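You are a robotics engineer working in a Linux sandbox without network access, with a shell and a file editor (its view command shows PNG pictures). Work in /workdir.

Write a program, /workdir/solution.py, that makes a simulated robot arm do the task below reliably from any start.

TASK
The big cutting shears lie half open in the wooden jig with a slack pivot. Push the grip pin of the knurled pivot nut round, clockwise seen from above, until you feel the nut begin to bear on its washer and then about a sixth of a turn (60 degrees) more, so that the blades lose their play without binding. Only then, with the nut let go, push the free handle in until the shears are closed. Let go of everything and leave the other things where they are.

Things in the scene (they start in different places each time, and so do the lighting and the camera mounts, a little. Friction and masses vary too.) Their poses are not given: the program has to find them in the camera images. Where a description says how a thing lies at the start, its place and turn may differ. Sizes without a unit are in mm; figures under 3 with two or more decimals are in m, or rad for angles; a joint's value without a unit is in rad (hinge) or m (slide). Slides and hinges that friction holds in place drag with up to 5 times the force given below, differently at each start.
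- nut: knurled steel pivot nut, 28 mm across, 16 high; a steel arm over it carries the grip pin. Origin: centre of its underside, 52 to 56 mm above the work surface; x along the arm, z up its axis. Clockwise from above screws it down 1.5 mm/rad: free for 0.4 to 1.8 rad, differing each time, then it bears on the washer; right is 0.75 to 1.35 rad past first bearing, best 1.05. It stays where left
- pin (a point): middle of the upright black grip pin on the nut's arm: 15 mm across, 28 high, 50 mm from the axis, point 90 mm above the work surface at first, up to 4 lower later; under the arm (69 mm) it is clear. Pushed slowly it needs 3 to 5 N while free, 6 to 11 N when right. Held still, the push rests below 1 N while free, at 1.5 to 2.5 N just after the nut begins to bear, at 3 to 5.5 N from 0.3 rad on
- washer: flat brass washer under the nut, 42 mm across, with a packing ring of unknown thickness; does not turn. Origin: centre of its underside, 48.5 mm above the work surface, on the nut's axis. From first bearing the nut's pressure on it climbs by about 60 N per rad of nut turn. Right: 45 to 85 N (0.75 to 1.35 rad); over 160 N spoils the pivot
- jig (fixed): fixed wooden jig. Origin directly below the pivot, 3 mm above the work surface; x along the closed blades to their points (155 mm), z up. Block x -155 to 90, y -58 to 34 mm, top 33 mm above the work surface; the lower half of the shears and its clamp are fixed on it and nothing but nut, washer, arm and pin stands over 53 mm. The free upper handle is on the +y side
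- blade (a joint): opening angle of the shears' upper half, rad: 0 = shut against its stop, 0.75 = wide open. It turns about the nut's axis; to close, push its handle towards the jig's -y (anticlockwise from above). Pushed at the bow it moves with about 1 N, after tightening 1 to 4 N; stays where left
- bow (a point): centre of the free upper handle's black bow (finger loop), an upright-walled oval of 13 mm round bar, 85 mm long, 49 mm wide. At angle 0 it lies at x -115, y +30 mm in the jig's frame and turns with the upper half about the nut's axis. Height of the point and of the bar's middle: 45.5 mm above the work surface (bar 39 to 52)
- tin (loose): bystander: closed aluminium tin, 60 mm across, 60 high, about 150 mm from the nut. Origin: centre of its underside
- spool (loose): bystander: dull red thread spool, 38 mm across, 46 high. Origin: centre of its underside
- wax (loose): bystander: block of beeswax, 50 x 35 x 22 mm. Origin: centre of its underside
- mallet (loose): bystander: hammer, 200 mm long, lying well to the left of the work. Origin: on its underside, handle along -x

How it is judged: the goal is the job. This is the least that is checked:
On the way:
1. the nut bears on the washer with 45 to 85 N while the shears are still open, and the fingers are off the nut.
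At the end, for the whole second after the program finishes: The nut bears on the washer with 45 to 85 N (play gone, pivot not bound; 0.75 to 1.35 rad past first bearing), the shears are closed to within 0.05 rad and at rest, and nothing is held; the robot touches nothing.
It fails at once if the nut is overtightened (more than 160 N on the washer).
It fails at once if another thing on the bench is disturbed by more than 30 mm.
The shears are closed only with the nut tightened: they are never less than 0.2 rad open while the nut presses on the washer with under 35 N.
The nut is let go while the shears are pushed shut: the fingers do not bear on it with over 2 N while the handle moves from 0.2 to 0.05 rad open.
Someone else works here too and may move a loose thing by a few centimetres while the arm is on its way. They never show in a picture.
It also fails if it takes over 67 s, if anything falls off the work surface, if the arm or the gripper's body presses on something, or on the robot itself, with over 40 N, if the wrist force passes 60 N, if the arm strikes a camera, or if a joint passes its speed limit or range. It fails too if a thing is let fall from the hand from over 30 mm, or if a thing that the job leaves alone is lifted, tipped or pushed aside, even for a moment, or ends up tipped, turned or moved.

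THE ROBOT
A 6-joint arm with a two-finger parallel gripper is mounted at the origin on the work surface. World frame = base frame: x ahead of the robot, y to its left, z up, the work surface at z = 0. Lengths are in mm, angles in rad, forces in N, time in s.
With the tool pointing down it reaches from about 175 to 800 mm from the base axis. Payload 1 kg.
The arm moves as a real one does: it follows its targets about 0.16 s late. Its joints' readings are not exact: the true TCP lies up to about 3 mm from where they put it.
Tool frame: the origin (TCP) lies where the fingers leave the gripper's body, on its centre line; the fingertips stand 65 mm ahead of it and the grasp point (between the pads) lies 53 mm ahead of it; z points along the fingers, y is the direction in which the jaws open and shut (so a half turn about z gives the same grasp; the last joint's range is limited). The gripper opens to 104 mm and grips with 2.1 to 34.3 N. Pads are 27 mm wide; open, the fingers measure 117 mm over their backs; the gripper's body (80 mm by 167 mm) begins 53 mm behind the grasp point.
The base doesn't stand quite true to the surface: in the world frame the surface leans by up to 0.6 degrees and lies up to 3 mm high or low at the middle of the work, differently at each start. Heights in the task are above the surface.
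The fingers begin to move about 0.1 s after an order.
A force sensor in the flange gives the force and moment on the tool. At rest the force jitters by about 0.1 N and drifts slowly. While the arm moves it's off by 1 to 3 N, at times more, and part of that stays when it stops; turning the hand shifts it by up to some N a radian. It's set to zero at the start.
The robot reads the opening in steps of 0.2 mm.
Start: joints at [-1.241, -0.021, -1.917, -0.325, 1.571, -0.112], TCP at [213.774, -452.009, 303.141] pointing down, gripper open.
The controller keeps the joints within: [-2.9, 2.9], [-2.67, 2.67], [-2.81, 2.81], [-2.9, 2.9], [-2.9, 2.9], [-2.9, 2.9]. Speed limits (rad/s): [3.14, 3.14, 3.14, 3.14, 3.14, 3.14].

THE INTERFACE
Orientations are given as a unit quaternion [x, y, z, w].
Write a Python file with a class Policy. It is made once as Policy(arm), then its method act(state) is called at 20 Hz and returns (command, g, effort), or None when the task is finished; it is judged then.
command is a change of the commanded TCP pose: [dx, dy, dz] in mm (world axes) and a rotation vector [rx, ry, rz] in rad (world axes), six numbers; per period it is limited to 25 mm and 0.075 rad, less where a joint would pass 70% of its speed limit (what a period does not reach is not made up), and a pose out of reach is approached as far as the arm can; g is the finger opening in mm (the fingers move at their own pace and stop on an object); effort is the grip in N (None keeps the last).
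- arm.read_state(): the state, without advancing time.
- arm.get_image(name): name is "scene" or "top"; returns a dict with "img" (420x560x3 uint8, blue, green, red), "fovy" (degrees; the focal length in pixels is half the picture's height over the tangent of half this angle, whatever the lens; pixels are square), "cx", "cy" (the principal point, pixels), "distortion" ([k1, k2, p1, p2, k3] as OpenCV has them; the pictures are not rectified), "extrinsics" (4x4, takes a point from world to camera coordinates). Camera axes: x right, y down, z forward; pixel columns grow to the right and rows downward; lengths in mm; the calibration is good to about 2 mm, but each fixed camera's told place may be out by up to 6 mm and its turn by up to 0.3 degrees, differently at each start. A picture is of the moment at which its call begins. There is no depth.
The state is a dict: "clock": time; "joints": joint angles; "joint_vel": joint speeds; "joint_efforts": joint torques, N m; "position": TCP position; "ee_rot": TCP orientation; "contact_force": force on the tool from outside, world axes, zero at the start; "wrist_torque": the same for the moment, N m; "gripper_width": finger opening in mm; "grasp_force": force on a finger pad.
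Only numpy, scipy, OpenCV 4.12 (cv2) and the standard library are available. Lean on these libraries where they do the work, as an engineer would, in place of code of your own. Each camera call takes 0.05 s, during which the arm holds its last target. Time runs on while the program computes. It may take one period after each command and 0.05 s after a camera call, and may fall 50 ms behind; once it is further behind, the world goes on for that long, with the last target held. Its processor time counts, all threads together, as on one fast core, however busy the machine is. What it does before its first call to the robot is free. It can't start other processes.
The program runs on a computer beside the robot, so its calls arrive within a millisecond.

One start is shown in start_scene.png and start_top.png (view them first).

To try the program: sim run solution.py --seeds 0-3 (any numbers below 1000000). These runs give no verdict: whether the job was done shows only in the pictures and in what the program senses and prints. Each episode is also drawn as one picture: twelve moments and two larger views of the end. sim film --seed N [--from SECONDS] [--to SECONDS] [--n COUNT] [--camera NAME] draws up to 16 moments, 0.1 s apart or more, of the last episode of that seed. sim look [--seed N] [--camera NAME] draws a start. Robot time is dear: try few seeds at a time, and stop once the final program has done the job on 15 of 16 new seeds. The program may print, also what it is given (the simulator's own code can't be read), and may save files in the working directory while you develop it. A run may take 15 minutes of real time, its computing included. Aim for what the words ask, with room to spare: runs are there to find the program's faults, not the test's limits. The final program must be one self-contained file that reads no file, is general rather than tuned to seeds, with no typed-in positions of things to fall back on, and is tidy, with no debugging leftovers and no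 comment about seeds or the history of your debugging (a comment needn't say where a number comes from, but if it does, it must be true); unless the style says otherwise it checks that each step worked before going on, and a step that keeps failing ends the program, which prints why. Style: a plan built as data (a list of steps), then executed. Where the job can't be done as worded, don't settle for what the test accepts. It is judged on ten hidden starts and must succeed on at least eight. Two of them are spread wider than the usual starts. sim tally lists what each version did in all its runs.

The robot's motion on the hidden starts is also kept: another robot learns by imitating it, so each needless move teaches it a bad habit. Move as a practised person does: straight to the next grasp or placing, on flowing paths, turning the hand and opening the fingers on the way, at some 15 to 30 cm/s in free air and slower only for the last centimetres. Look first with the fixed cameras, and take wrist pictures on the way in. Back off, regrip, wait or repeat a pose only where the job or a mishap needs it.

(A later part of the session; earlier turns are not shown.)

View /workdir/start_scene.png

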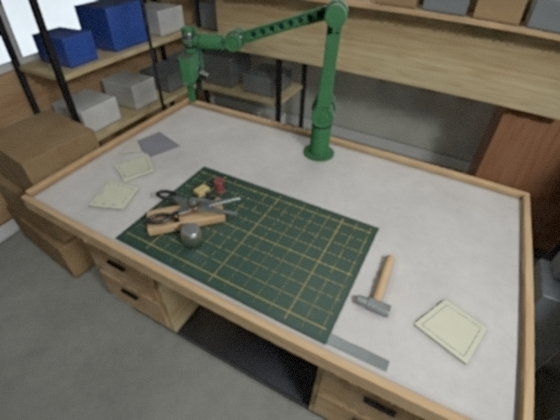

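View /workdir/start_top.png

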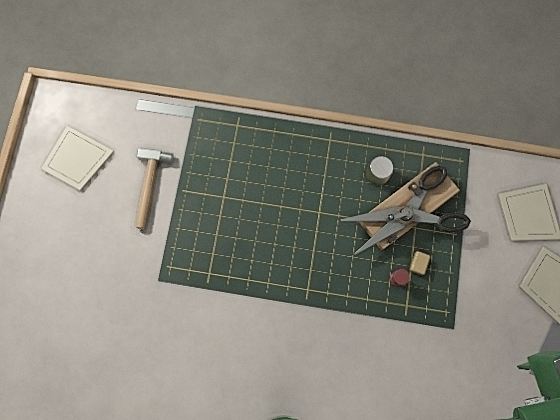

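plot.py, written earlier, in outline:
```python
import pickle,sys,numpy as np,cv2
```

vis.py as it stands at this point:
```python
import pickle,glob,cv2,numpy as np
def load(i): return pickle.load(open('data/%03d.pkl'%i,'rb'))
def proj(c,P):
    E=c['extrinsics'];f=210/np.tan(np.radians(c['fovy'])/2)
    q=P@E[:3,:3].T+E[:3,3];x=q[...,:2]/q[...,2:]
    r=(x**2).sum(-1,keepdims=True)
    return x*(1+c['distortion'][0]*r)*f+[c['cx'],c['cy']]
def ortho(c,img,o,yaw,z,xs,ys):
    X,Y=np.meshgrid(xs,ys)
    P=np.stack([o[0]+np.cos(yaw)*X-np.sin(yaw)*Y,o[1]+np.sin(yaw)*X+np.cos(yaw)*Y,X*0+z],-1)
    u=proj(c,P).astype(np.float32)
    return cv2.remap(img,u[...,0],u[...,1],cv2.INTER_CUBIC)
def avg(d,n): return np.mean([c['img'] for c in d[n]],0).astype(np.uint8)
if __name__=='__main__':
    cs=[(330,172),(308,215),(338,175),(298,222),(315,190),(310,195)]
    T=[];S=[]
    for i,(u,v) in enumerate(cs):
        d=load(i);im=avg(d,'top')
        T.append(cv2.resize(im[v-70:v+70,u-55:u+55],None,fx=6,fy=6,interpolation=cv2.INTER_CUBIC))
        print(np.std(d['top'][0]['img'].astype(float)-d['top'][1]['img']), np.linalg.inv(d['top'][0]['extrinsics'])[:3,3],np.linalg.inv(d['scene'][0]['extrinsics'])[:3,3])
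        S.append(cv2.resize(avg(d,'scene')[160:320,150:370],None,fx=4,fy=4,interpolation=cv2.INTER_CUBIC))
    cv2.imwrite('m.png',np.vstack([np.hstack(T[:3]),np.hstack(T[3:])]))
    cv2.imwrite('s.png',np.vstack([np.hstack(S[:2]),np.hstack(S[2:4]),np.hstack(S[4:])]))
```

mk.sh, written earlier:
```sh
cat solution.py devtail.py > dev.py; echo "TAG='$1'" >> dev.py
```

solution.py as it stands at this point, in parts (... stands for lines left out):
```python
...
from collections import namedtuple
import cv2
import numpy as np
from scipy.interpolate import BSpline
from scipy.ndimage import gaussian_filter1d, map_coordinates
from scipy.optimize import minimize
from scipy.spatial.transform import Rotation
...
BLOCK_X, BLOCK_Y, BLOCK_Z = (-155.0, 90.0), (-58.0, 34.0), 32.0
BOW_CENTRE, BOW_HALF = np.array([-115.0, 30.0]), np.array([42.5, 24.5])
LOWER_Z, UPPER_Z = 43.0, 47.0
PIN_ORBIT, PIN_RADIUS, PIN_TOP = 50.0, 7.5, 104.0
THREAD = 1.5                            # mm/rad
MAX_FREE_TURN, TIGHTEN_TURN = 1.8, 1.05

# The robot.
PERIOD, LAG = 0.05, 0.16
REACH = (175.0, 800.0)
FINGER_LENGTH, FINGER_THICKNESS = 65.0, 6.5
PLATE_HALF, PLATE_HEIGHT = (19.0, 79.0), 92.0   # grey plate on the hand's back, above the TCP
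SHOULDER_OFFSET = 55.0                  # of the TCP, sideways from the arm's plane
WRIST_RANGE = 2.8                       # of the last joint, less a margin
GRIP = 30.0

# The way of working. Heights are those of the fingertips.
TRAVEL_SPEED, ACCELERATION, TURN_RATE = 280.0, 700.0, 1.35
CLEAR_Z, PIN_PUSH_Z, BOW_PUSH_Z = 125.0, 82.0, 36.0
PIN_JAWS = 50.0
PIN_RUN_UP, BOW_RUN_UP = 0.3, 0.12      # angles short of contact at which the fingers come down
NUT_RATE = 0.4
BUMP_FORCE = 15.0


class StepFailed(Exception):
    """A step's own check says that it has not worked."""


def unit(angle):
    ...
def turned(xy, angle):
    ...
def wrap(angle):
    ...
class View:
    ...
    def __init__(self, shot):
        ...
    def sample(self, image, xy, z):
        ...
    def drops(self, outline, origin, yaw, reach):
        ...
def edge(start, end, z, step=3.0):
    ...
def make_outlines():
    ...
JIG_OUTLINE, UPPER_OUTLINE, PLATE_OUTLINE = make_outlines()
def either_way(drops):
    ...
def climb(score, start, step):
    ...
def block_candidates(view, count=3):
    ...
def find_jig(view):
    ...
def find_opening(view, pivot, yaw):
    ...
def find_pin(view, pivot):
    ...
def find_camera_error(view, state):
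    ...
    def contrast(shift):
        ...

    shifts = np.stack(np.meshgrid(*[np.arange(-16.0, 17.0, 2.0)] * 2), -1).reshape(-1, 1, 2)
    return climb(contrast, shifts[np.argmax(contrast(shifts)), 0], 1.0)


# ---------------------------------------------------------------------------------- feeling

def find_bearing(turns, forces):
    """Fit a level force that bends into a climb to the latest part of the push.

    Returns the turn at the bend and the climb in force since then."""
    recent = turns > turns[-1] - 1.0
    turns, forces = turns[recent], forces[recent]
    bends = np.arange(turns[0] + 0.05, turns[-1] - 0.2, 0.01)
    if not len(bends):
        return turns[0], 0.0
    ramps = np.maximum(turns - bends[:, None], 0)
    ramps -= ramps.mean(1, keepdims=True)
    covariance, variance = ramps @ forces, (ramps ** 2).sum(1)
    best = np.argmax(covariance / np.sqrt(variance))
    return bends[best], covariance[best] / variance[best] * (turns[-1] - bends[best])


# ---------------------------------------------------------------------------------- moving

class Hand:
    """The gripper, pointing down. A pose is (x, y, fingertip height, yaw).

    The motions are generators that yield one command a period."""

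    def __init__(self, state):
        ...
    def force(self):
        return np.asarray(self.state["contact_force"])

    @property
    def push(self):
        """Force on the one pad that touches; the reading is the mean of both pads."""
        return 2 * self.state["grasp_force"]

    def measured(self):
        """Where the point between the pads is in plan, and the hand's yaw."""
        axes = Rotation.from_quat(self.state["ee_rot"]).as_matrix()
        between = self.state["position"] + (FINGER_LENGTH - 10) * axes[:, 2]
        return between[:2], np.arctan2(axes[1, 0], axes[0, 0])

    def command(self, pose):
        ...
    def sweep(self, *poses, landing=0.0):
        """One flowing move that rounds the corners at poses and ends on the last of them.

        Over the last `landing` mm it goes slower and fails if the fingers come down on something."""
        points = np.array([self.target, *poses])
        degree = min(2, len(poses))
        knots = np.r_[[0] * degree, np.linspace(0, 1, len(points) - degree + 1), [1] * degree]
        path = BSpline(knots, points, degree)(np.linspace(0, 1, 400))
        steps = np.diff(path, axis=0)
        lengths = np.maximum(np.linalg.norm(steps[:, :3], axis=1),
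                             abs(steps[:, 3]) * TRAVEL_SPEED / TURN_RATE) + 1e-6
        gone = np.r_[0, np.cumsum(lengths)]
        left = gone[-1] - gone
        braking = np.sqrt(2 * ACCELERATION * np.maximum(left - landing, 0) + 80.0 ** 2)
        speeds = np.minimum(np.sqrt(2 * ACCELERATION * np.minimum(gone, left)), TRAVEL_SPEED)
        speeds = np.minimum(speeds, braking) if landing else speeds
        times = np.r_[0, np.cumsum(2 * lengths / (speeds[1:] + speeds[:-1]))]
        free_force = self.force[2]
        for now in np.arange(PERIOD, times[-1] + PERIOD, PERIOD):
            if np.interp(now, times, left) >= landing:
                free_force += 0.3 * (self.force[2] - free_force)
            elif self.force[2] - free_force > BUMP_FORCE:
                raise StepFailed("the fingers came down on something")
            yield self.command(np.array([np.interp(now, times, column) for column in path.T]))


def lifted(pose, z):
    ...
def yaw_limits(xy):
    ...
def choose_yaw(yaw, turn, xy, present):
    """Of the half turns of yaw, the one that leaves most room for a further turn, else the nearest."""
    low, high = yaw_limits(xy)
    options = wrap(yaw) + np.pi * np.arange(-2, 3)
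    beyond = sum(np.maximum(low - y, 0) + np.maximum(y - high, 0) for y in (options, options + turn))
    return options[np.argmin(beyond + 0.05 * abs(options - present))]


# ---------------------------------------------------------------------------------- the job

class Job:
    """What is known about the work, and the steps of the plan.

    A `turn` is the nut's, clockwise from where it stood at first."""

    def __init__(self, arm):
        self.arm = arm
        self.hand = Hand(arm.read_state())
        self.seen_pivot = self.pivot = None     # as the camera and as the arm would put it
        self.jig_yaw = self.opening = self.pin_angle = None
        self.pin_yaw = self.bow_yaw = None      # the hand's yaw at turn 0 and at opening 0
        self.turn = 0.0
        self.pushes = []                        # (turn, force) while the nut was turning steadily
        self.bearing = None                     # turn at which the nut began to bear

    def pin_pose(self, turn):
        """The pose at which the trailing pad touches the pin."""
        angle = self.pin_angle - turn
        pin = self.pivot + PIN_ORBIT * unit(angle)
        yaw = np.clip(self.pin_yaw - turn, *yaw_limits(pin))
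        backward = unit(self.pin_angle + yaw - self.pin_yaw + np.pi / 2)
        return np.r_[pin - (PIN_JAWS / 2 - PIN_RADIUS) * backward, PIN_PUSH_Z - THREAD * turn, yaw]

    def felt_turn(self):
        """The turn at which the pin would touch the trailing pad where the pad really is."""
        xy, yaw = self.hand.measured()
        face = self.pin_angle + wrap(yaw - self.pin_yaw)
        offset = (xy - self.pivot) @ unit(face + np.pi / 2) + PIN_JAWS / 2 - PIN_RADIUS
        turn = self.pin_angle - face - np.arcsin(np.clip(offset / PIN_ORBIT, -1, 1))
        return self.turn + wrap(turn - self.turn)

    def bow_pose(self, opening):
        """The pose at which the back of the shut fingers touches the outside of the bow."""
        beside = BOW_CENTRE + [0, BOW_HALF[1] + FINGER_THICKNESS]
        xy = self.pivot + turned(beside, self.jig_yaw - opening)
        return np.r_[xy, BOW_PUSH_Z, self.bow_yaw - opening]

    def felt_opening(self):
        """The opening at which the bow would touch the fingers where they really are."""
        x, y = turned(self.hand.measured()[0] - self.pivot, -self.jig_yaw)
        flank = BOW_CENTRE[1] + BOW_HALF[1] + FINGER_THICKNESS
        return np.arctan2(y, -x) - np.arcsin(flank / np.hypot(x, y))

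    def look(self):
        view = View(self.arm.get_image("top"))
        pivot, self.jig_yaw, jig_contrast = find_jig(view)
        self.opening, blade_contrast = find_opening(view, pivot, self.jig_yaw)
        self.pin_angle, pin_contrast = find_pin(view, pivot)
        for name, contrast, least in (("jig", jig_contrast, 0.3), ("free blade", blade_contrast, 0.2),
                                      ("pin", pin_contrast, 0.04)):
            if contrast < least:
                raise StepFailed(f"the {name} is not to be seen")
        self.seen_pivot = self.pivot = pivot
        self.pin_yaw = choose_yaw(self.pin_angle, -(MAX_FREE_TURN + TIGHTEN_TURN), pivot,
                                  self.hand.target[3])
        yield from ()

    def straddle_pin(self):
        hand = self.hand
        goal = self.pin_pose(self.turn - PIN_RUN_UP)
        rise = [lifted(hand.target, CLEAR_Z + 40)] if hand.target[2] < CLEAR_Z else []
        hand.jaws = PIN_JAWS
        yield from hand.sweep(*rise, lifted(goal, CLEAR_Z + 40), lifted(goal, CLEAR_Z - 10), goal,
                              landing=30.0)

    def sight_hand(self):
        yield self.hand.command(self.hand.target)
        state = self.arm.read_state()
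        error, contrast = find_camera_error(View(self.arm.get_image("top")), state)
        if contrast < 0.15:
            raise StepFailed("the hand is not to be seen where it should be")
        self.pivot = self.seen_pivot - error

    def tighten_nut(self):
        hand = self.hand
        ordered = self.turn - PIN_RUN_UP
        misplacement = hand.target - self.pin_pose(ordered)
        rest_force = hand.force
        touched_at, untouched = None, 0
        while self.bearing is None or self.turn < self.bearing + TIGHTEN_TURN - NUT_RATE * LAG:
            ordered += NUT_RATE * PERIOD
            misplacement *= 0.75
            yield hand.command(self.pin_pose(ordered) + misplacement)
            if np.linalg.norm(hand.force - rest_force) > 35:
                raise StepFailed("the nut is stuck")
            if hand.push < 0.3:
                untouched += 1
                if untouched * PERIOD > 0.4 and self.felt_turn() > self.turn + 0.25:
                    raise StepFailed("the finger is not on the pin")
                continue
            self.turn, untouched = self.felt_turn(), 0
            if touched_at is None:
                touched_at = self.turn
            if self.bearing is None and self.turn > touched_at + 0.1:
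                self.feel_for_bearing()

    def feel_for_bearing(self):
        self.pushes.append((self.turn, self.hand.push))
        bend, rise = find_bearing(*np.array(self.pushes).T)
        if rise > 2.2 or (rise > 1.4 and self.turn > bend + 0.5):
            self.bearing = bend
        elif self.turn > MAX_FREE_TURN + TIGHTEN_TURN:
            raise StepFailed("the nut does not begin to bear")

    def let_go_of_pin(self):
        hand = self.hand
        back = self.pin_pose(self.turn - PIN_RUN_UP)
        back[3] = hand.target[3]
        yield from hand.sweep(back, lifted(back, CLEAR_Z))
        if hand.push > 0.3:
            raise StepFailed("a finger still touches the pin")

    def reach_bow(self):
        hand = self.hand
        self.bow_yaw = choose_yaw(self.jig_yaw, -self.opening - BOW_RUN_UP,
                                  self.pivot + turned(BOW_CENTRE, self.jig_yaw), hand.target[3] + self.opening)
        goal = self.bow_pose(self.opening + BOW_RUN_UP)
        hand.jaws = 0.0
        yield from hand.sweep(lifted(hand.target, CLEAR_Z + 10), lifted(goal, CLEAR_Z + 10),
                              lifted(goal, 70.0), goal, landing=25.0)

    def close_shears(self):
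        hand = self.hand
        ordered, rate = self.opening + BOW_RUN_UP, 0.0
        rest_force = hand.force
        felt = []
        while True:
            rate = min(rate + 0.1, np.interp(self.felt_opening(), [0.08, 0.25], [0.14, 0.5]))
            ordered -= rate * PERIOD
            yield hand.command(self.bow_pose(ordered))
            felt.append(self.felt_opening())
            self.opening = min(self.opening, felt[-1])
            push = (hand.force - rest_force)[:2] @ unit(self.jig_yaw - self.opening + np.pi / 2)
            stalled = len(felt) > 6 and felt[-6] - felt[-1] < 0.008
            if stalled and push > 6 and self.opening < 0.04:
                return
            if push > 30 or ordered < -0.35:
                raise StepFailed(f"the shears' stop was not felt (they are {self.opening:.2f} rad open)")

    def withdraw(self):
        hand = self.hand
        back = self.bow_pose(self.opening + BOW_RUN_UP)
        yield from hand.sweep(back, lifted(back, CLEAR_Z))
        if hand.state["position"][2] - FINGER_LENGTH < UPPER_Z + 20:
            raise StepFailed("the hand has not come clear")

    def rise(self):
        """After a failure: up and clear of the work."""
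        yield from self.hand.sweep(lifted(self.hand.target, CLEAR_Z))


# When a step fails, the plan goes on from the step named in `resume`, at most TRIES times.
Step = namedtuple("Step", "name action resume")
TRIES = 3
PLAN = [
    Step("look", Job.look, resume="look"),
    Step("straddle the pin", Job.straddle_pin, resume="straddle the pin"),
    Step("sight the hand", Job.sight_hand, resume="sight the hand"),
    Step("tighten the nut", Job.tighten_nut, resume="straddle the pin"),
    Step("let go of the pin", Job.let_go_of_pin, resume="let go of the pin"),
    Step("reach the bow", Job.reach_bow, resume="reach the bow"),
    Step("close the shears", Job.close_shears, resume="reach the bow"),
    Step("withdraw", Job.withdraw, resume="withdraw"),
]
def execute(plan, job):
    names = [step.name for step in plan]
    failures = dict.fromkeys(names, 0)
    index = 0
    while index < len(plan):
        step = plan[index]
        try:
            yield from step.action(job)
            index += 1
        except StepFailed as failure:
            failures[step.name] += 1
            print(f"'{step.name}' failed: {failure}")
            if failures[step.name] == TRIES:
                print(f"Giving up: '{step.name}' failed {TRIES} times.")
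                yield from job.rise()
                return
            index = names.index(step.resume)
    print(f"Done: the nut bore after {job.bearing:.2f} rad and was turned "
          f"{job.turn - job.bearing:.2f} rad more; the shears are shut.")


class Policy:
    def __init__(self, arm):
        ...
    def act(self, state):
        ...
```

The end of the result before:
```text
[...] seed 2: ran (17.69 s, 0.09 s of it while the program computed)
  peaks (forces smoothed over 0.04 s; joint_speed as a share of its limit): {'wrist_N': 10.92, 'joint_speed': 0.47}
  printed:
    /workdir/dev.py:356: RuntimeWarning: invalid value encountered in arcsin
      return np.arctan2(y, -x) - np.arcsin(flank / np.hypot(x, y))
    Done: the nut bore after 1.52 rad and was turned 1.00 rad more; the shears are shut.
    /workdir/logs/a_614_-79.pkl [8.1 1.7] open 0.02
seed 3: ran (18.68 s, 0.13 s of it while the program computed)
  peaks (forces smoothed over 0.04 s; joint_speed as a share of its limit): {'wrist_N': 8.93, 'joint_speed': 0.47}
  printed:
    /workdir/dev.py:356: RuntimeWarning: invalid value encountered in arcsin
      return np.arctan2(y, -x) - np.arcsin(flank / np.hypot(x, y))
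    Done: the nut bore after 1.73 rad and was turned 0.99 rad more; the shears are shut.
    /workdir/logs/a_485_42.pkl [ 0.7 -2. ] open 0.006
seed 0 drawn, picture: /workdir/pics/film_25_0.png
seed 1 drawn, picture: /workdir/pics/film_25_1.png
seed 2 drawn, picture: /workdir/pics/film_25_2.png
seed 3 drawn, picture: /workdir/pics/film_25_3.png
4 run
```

```bash
cd /workdir; cat > ana.py <<'E'
from solution import *
from plot import chart
from vis import ortho
import pickle,sys,glob
C=[];V=[]
for f in sorted(sum([glob.glob('logs/%s*.pkl'%a) for a in sys.argv[1:]],[])):
    info,L,S=pickle.load(open(f,'rb'))
    T=[l for l in L if l['step'] in('tighten_nut','let_go_of_pin')];A=lambda k,X=T:np.array([l[k] for l in X])
    x=A('ft');F=2*A('grasp_force');a=info['pin_angle']-x;M=A('wrist_torque');M=M-M[3:8].mean(0)
    fr=-(M[:,:2]*unit(a+np.pi/2)).sum(1)/.18;fz=A('contact_force')[:,2];fz=gaussian_filter1d(fz-fz[3:10].mean(),1.5)
    c=chart(np.r_[x,3],[np.r_[y,0] for y in (F,fr,fz,np.gradient(x)*200)],['F','fr','fz','v'],-4,12,W=1000,H=260,xstep=.2,step=2)
    X=lambda v:int(40+(v-x.min())/(3-x.min())*950)
    b=info['bearing'] or 0;cv2.line(c,(X(b),0),(X(b),260),(200,0,200));cv2.putText(c,f[5:],(500,14),0,.5,0)
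    B=[l for l in L if l['step'] in('close_shears','withdraw')] or L[-5:]
    Fb=A('contact_force',B);Fb=Fb-Fb[0];p=Fb[:,:2]@unit(info['jig_yaw']+np.pi/2)
    d=chart(A('clock',B),[p,A('fo',B)*20,Fb[:,2],A('grasp_force',B)],['F','open*20','fz','grasp'],-4,16,W=500,H=260,step=2)
    st,top=S[-2];st,sc=S[-1]
    o=ortho(top,top['img'],info['seen_pivot'],info['jig_yaw'],46,np.arange(-170,170,1.),np.arange(130,-130,-1.))
    o2=ortho(sc,sc['img'],info['pivot'],info['jig_yaw'],46,np.arange(-170,170,1.),np.arange(130,-130,-1.))
    C.append(np.hstack([c,d,o,o2]))
    k=F>.5;t0=x[k][0];t1=x[k].max()
    v=View(top);pa,pc=find_pin(v,info['seen_pivot'])
    print('%-22s touch %.3f free %.2f past %.2f (last contact) Fend %.1f | pin seen: past %.2f c %.2f | stop %.3f min %.3f'%(f[5:],t0,b-t0,t1-b,F.max(),wrap(info['pin_angle']-pa-1.5)+1.5-b,pc,info['opening'],A('fo',B).min()),'t %.1f'%L[-1]['clock'])
cv2.imwrite('m.png',np.vstack(C[:8]))
if C[8:]:cv2.imwrite('s.png',np.vstack(C[8:16]))
E
python3 ana.py a_
```

View /workdir/m.png

View /workdir/pics/film_25_1.png

```text
a_485_42.pkl           touch 0.007 free 1.72 past 1.03 (last contact) Fend 8.2 | pin seen: past 1.01 c 0.01 | stop 0.006 min 0.006 t 17.3
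a_495_7.pkl            touch -0.042 free 0.94 past 1.04 (last contact) Fend 9.1 | pin seen: past 0.97 c 0.14 | stop 0.028 min 0.027 t 13.8
a_598_-64.pkl          touch 0.012 free 1.66 past 1.03 (last contact) Fend 8.7 | pin seen: past 1.01 c 0.00 | stop 0.008 min 0.008 t 16.8
a_614_-79.pkl          touch 0.006 free 1.51 past 1.03 (last contact) Fend 9.4 | pin seen: past -1.08 c 0.02 | stop 0.020 min 0.019 t 16.3
```

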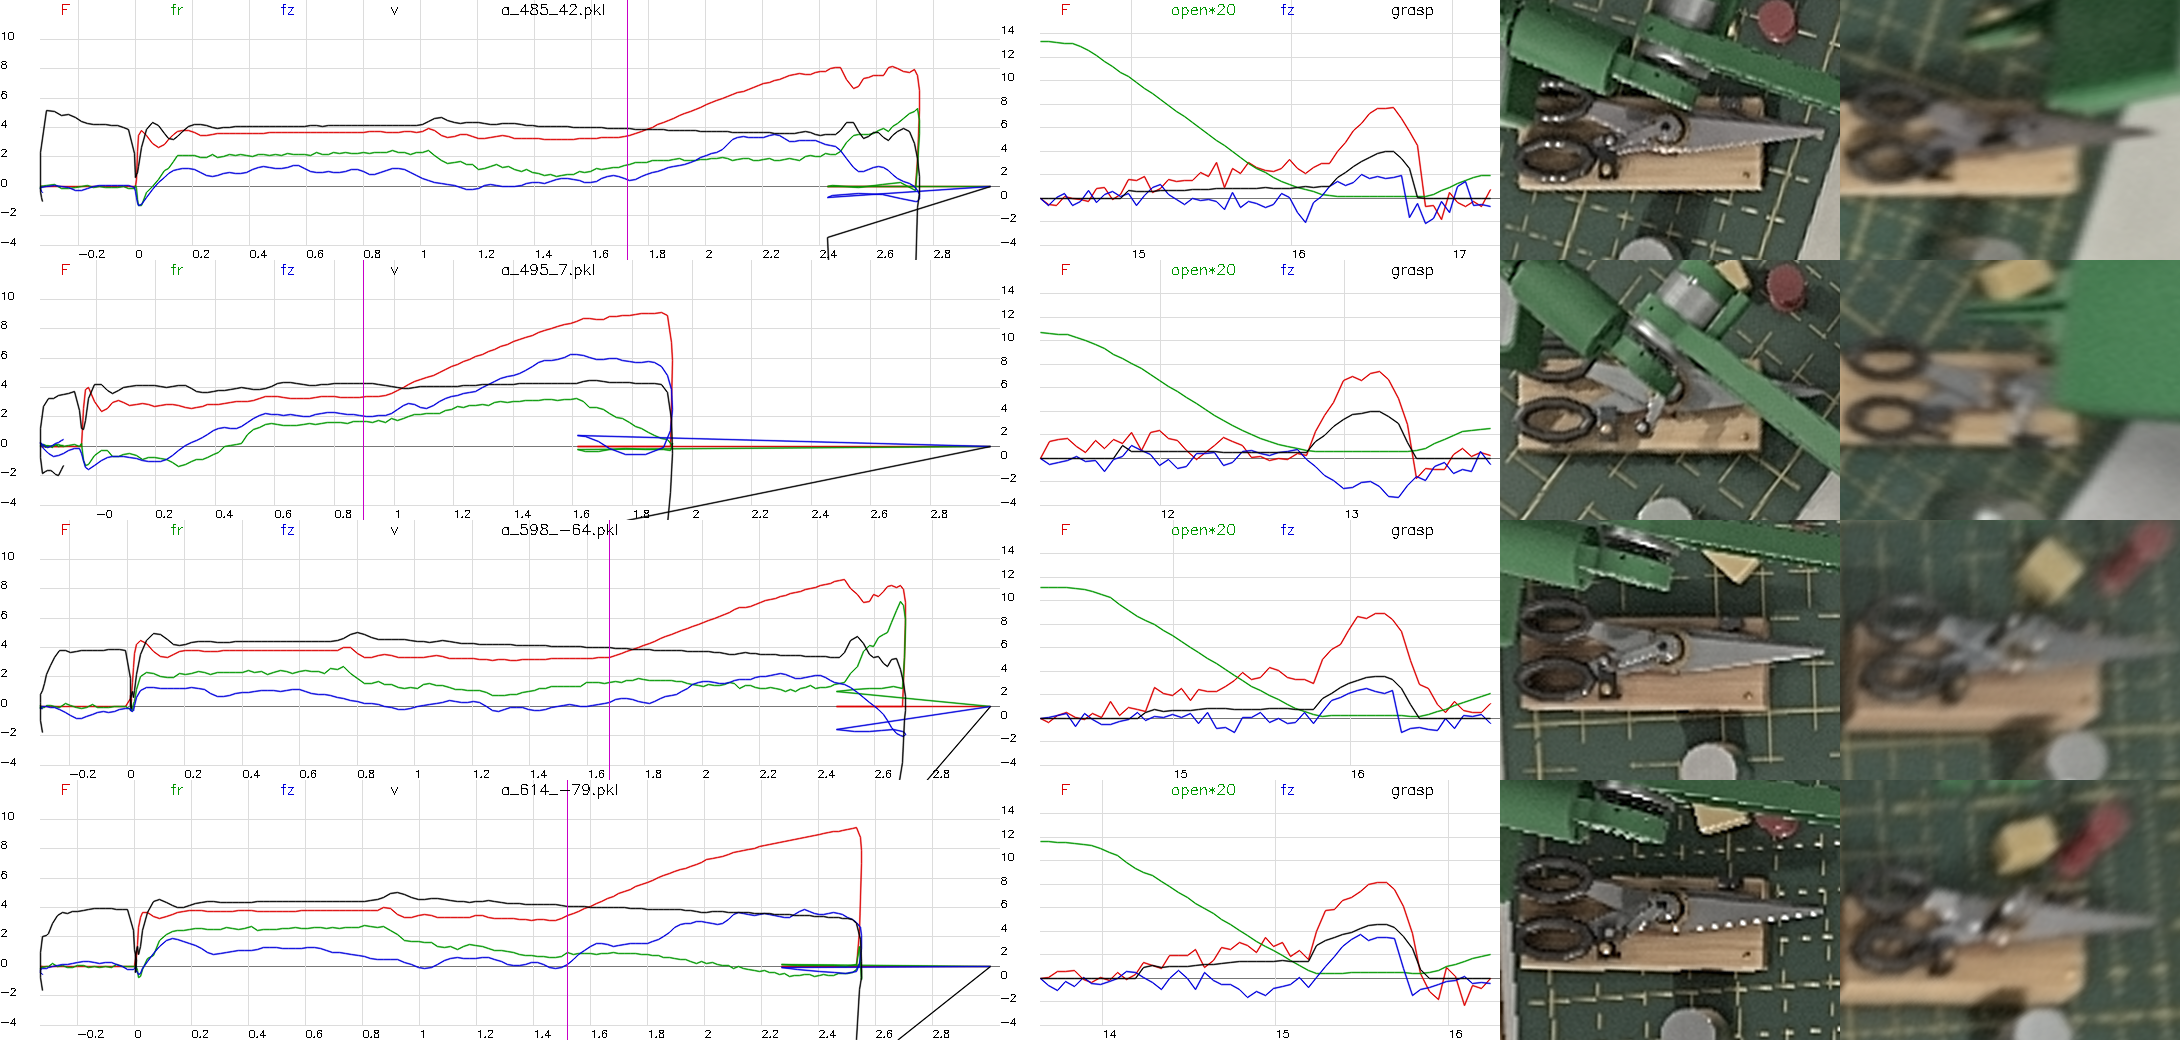

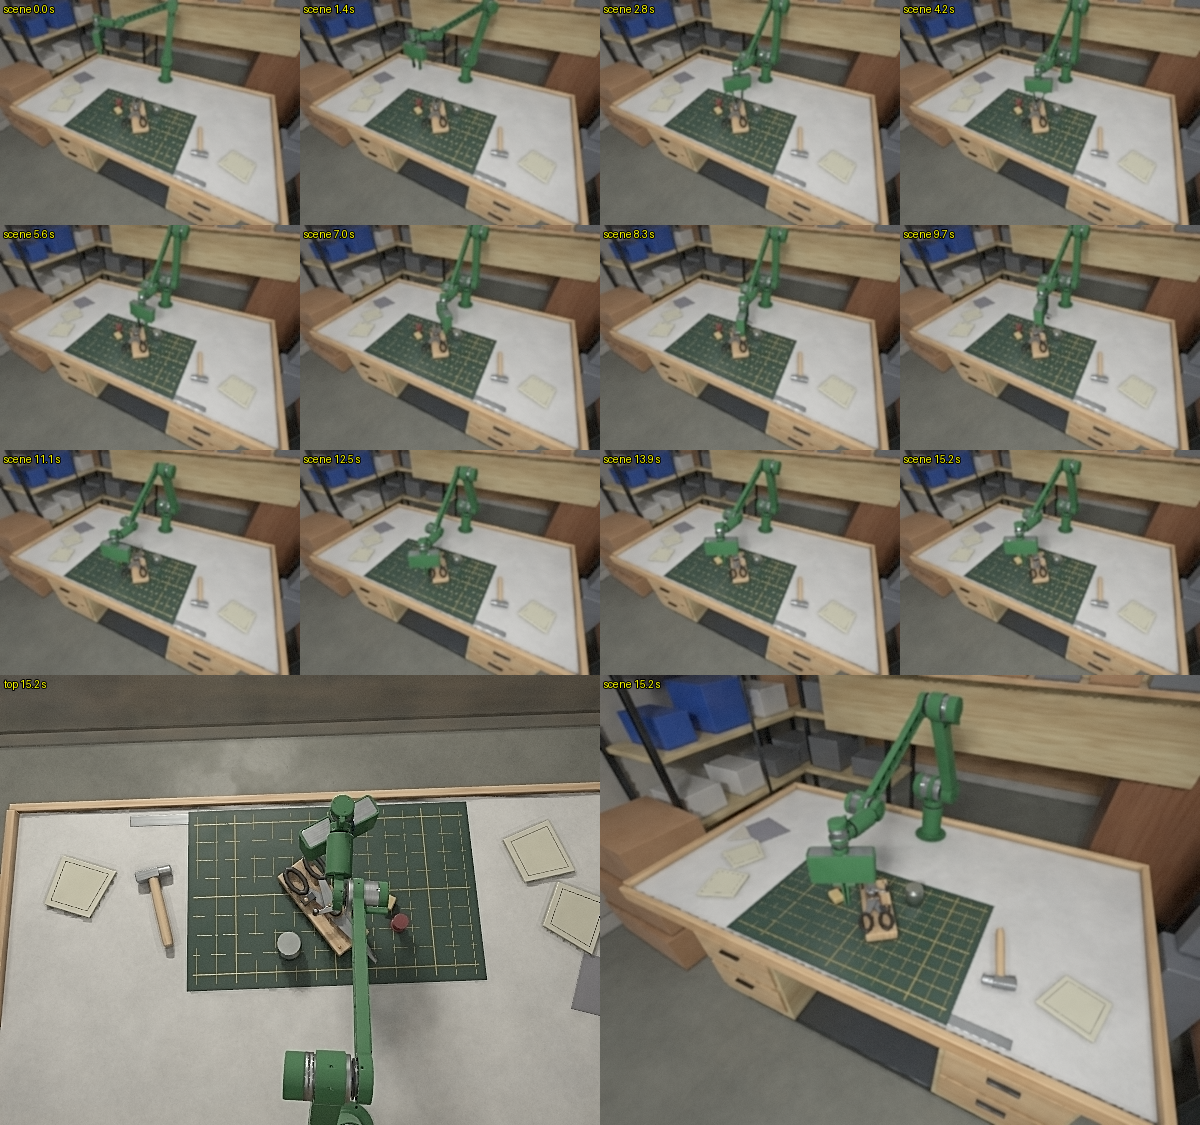

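```bash
cd /workdir; cat > ed.py <<'E'
s=open('solution.py').read()
def rep(a,b):
    global s
    assert s.count(a)==1,a
    s=s.replace(a,b)
def between(a,b,new):
    global s
    i=s.index(a);j=s.index(b,i);s=s[:i]+new+s[j:]
between("def find_bearing","# ---------------------------------------------------------------------------------- moving",'''def fit_bend(turns, forces):
    """Fit a level force that bends into a climb: the bend's turn, the level, the climb so far."""
    bends = np.arange(turns[0], turns[-1] - 0.15, 0.01)
    ramps = np.maximum(turns - bends[:, None], 0)
    centred = ramps - ramps.mean(1, keepdims=True)
    covariance, variance = centred @ forces, (centred ** 2).sum(1)
    best = np.argmax(covariance / np.sqrt(variance))
    climbs = ramps[best] * covariance[best] / variance[best]
    return bends[best], np.mean(forces - climbs), climbs[-1]


def find_bearing(turns, forces):
    """The turn at which the nut began to bear, or None while the push shows no clear climb."""
    if turns[-1] < turns[0] + 0.3:
        return None
    recent = turns > turns[-1] - 1.0
    bend, level, rise = fit_bend(turns[recent], forces[recent])
    if rise < max(2.0, 0.45 * level):
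        return None
    near = turns > bend - 0.15      # the level wanders with the pad's friction: refit close to the bend
    return fit_bend(turns[near], forces[near])[0]


''')
rep("FINGER_LENGTH, FINGER_THICKNESS = 65.0, 6.5","FINGER_LENGTH, FINGER_THICKNESS = 65.0, 8.0     # thickness where the finger meets the bow")
rep("CLEAR_Z, PIN_PUSH_Z, BOW_PUSH_Z = 125.0, 82.0, 36.0","TRAVEL_Z, PIN_PUSH_Z, BOW_PUSH_Z = 140.0, 82.0, 36.0")
rep("BUMP_FORCE = 15.0","TOUCH_FORCE, BUMP_FORCE, MAX_PUSH = 0.3, 15.0, 30.0")
rep("""        self.bearing = None                     # turn at which the nut began to bear
""","""        self.bearing = None                     # turn at which the nut began to bear
        self.retreat = None                     # pose that takes the finger off what it is pushing
""")
rep("np.arcsin(flank / np.hypot(x, y))\n",'''np.arcsin(min(1.0, flank / np.hypot(x, y)))

    def way_up(self, z=TRAVEL_Z):
        """The poses that take the fingers off whatever they push, and up to z."""
        back = [] if self.retreat is None else [self.retreat]
        start = back[0] if back else self.hand.target
        self.retreat = None
        return back + ([lifted(start, z)] if start[2] < z else [])
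''')
between("    def straddle_pin","    def sight_hand",'''    def straddle_pin(self):
        goal = self.pin_pose(self.turn - PIN_RUN_UP)
        self.hand.jaws = PIN_JAWS
        yield from self.hand.sweep(*self.way_up(), lifted(goal, TRAVEL_Z + 25),
                                   lifted(goal, PIN_TOP + 10), goal, landing=30.0)

''')
rep("contrast < 0.15","contrast < 0.1")
between("    def tighten_nut","# When a step fails",'''    def tighten_nut(self):
        hand = self.hand
        ordered = self.turn - PIN_RUN_UP
        misplacement = hand.target - self.pin_pose(ordered)
        rest_force = hand.force
        touched_at = None
        while self.bearing is None or self.turn < self.bearing + TIGHTEN_TURN - NUT_RATE * PERIOD:
            ordered += NUT_RATE * PERIOD
            misplacement *= 0.75
            yield hand.command(self.pin_pose(ordered) + misplacement)
            self.retreat = np.append(self.pin_pose(self.turn - PIN_RUN_UP)[:3], hand.target[3])
            if np.linalg.norm(hand.force - rest_force) > MAX_PUSH:
                raise StepFailed("the nut is stuck")
            if hand.push < TOUCH_FORCE:
                if self.felt_turn() > self.turn + 0.3:
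                    raise StepFailed("the finger is not on the pin")
                continue
            self.turn = self.felt_turn()
            if touched_at is None:
                touched_at = self.turn
            if self.bearing is None and self.turn > touched_at + 0.1:
                self.pushes.append((self.turn, hand.push))
                self.bearing = find_bearing(*np.array(self.pushes).T)
                if self.bearing is None and self.turn > MAX_FREE_TURN + TIGHTEN_TURN:
                    raise StepFailed("the nut does not begin to bear")

    def cross_to_bow(self):
        hand = self.hand
        start = self.opening + BOW_RUN_UP
        self.bow_yaw = choose_yaw(self.jig_yaw, -start, self.pivot + turned(BOW_CENTRE, self.jig_yaw),
                                  hand.target[3] + start)
        goal = self.bow_pose(start)
        for command in hand.sweep(*self.way_up(), lifted(goal, TRAVEL_Z), lifted(goal, UPPER_Z + 25),
                                  goal, landing=25.0):
            yield command
            if hand.height > PIN_TOP + 8 and hand.push < TOUCH_FORCE:
                hand.jaws = 0.0
        if hand.state["gripper_width"] > 5:
            raise StepFailed("the fingers have not come free and shut")

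    def close_shears(self):
        hand = self.hand
        ordered, rate = self.opening + BOW_RUN_UP, 0.0
        rest_force = hand.force
        felt = []
        while True:
            rate = min(rate + 0.1, np.interp(self.felt_opening(), [0.06, 0.22], [0.16, 0.55]))
            ordered -= rate * PERIOD
            yield hand.command(self.bow_pose(ordered))
            felt.append(self.felt_opening())
            self.opening = min(self.opening, felt[-1])
            self.retreat = self.bow_pose(self.opening + BOW_RUN_UP)
            push = (hand.force - rest_force)[:2] @ unit(self.jig_yaw - self.opening + np.pi / 2)
            stalled = len(felt) > 6 and felt[-6] - felt[-1] < 0.008
            if stalled and push > 5 and self.opening < 0.045:
                return
            if push > MAX_PUSH or ordered < -0.35:
                raise StepFailed(f"the shears' stop was not felt ({self.opening:.2f} rad open)")

    def withdraw(self):
        yield from self.hand.sweep(*self.way_up(PIN_TOP))
        if self.hand.height < UPPER_Z + 15 or self.hand.push > TOUCH_FORCE:
            raise StepFailed("the fingers have not come clear")

    def back_away(self):
        yield from self.hand.sweep(*self.way_up())


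''')
rep('''    def measured(self):''','''    @property
    def height(self):
        return self.state["position"][2] - FINGER_LENGTH

    def measured(self):''')
rep("        points = np.array([self.target, *poses])","        if not poses:\n            return\n        points = np.array([self.target, *poses])")
between('    Step("let go','    Step("withdraw"','''    Step("let go and cross to the bow", Job.cross_to_bow, resume="let go and cross to the bow"),
    Step("close the shears", Job.close_shears, resume="let go and cross to the bow"),
''')
rep("job.rise()","job.back_away()")
rep("PERIOD, LAG = 0.05, 0.16","PERIOD = 0.05")
open('solution.py','w').write(s)
E
python3 ed.py; sed -i "s/T=\[l for l in L if l\['step'\] in('tighten_nut','let_go_of_pin')\]/I=[i for i,l in enumerate(L) if l['step']=='tighten_nut'];T=L[I[0]:I[-1]+9]/; s/'t %.1f'%L\[-1\]\['clock'\])/'t %.1f'%L[-1]['clock'],'plate %.2f'%find_camera_error(View(S[1][1]),S[1][0])[1],'b %.2f'%info['pin_angle'],'q6 %.2f'%abs(A('joints',L)[:,5]).max())/" ana.py; sh mk.sh b; sim run dev.py --seeds 100-107 | grep -v drawn; python3 ana.py b_
```

View /workdir/m.png

```text
seed 100: ran (15.74 s, 0.14 s of it while the program computed)
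  peaks (forces smoothed over 0.04 s; joint_speed as a share of its limit): {'wrist_N': 13.81, 'joint_speed': 0.37}
  printed:
    Done: the nut bore after 0.71 rad and was turned 1.04 rad more; the shears are shut.
    /workdir/logs/b_541_-19.pkl [-1.  -7.9] open -0.025
seed 101: ran (16.48 s, 0.13 s of it while the program computed)
  peaks (forces smoothed over 0.04 s; joint_speed as a share of its limit): {'wrist_N': 10.4, 'joint_speed': 0.49}
  printed:
    Done: the nut bore after 1.18 rad and was turned 1.04 rad more; the shears are shut.
    /workdir/logs/b_575_85.pkl [0.1 1.7] open -0.005
seed 102: ran (15.83 s, 0.13 s of it while the program computed)
  peaks (forces smoothed over 0.04 s; joint_speed as a share of its limit): {'wrist_N': 16.63, 'joint_speed': 0.37}
  printed:
    Done: the nut bore after 0.67 rad and was turned 1.03 rad more; the shears are shut.
    /workdir/logs/b_588_39.pkl [7.3 5.6] open -0.013
seed 103: ran (17.19 s, 0.14 s of it while the program computed)
  peaks (forces smoothed over 0.04 s; joint_speed as a share of its limit): {'wrist_N': 10.56, 'joint_speed': 0.48}
  printed:
    Done: the nut bore after 1.43 rad and was turned 1.04 rad more; the shears are shut.
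    /workdir/logs/b_568_-75.pkl [ 0.2 11.5] open 0.012
seed 104: ran (16.83 s, 0.18 s of it while the program computed)
  peaks (forces smoothed over 0.04 s; joint_speed as a share of its limit): {'wrist_N': 11.95, 'joint_speed': 0.36}
  printed:
    Done: the nut bore after 1.12 rad and was turned 1.04 rad more; the shears are shut.
    /workdir/logs/b_561_90.pkl [-4.8  3.9] open -0.007
seed 105: ran (14.94 s, 0.14 s of it while the program computed)
  peaks (forces smoothed over 0.04 s; joint_speed as a share of its limit): {'wrist_N': 10.35, 'joint_speed': 0.51}
  printed:
    Done: the nut bore after 0.79 rad and was turned 1.04 rad more; the shears are shut.
    /workdir/logs/b_535_30.pkl [7.2 9.4] open -0.007
seed 106: ran (16.9 s, 0.25 s of it while the program computed)
  peaks (forces smoothed over 0.04 s; joint_speed as a share of its limit): {'wrist_N': 11.39, 'joint_speed': 0.48}
  printed:
    Done: the nut bore after 1.54 rad and was turned 1.04 rad more; the shears are shut.
    /workdir/logs/b_480_-203.pkl [-0.3 -2.5] open -0.0
seed 107: ran (16.23 s, 0.13 s of it while the program computed)
  peaks (forces smoothed over 0.04 s; joint_speed as a share of its limit): {'wrist_N': 9.17, 'joint_speed': 0.48}
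  printed:
    Done: the nut bore after 1.22 rad and was turned 1.03 rad more; the shears are shut.
    /workdir/logs/b_510_-18.pkl [ 0.9 -5.3] open -0.007
8 run
b_480_-203.pkl         touch -0.006 free 1.55 past 1.09 (last contact) Fend 7.9 | pin seen: past 1.04 c 0.14 | stop -0.000 min -0.001 t 15.5 plate 0.48 b 2.77 q6 2.66
b_510_-18.pkl          touch 0.012 free 1.20 past 1.07 (last contact) Fend 6.8 | pin seen: past 1.04 c 0.11 | stop -0.007 min -0.007 t 14.8 plate 0.47 b 2.91 q6 2.57
b_535_30.pkl           touch 0.007 free 0.79 past 1.08 (last contact) Fend 8.3 | pin seen: past 1.03 c 0.13 | stop -0.007 min -0.008 t 13.5 plate 0.47 b 2.91 q6 2.16
b_541_-19.pkl          touch 0.060 free 0.65 past 1.08 (last contact) Fend 8.6 | pin seen: past 1.03 c 0.04 | stop -0.025 min -0.025 t 14.3 plate 0.40 b 2.20 q6 2.57
b_561_90.pkl           touch 0.031 free 1.09 past 1.07 (last contact) Fend 7.4 | pin seen: past 1.02 c 0.14 | stop -0.007 min -0.007 t 15.4 plate 0.42 b 2.96 q6 2.78
b_568_-75.pkl          touch -0.018 free 1.45 past 1.08 (last contact) Fend 9.9 | pin seen: past -1.13 c 0.00 | stop 0.012 min 0.012 t 15.8 plate 0.45 b 2.95 q6 2.69
b_575_85.pkl           touch 0.006 free 1.18 past 1.07 (last contact) Fend 8.5 | pin seen: past 1.02 c 0.00 | stop -0.005 min -0.005 t 15.1 plate 0.38 b 3.56 q6 2.09
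b_588_39.pkl           touch 0.063 free 0.61 past 1.07 (last contact) Fend 7.9 | pin seen: past 3.51 c 0.03 | stop -0.013 min -0.014 t 14.4 plate 0.37 b 2.42 q6 2.69
```

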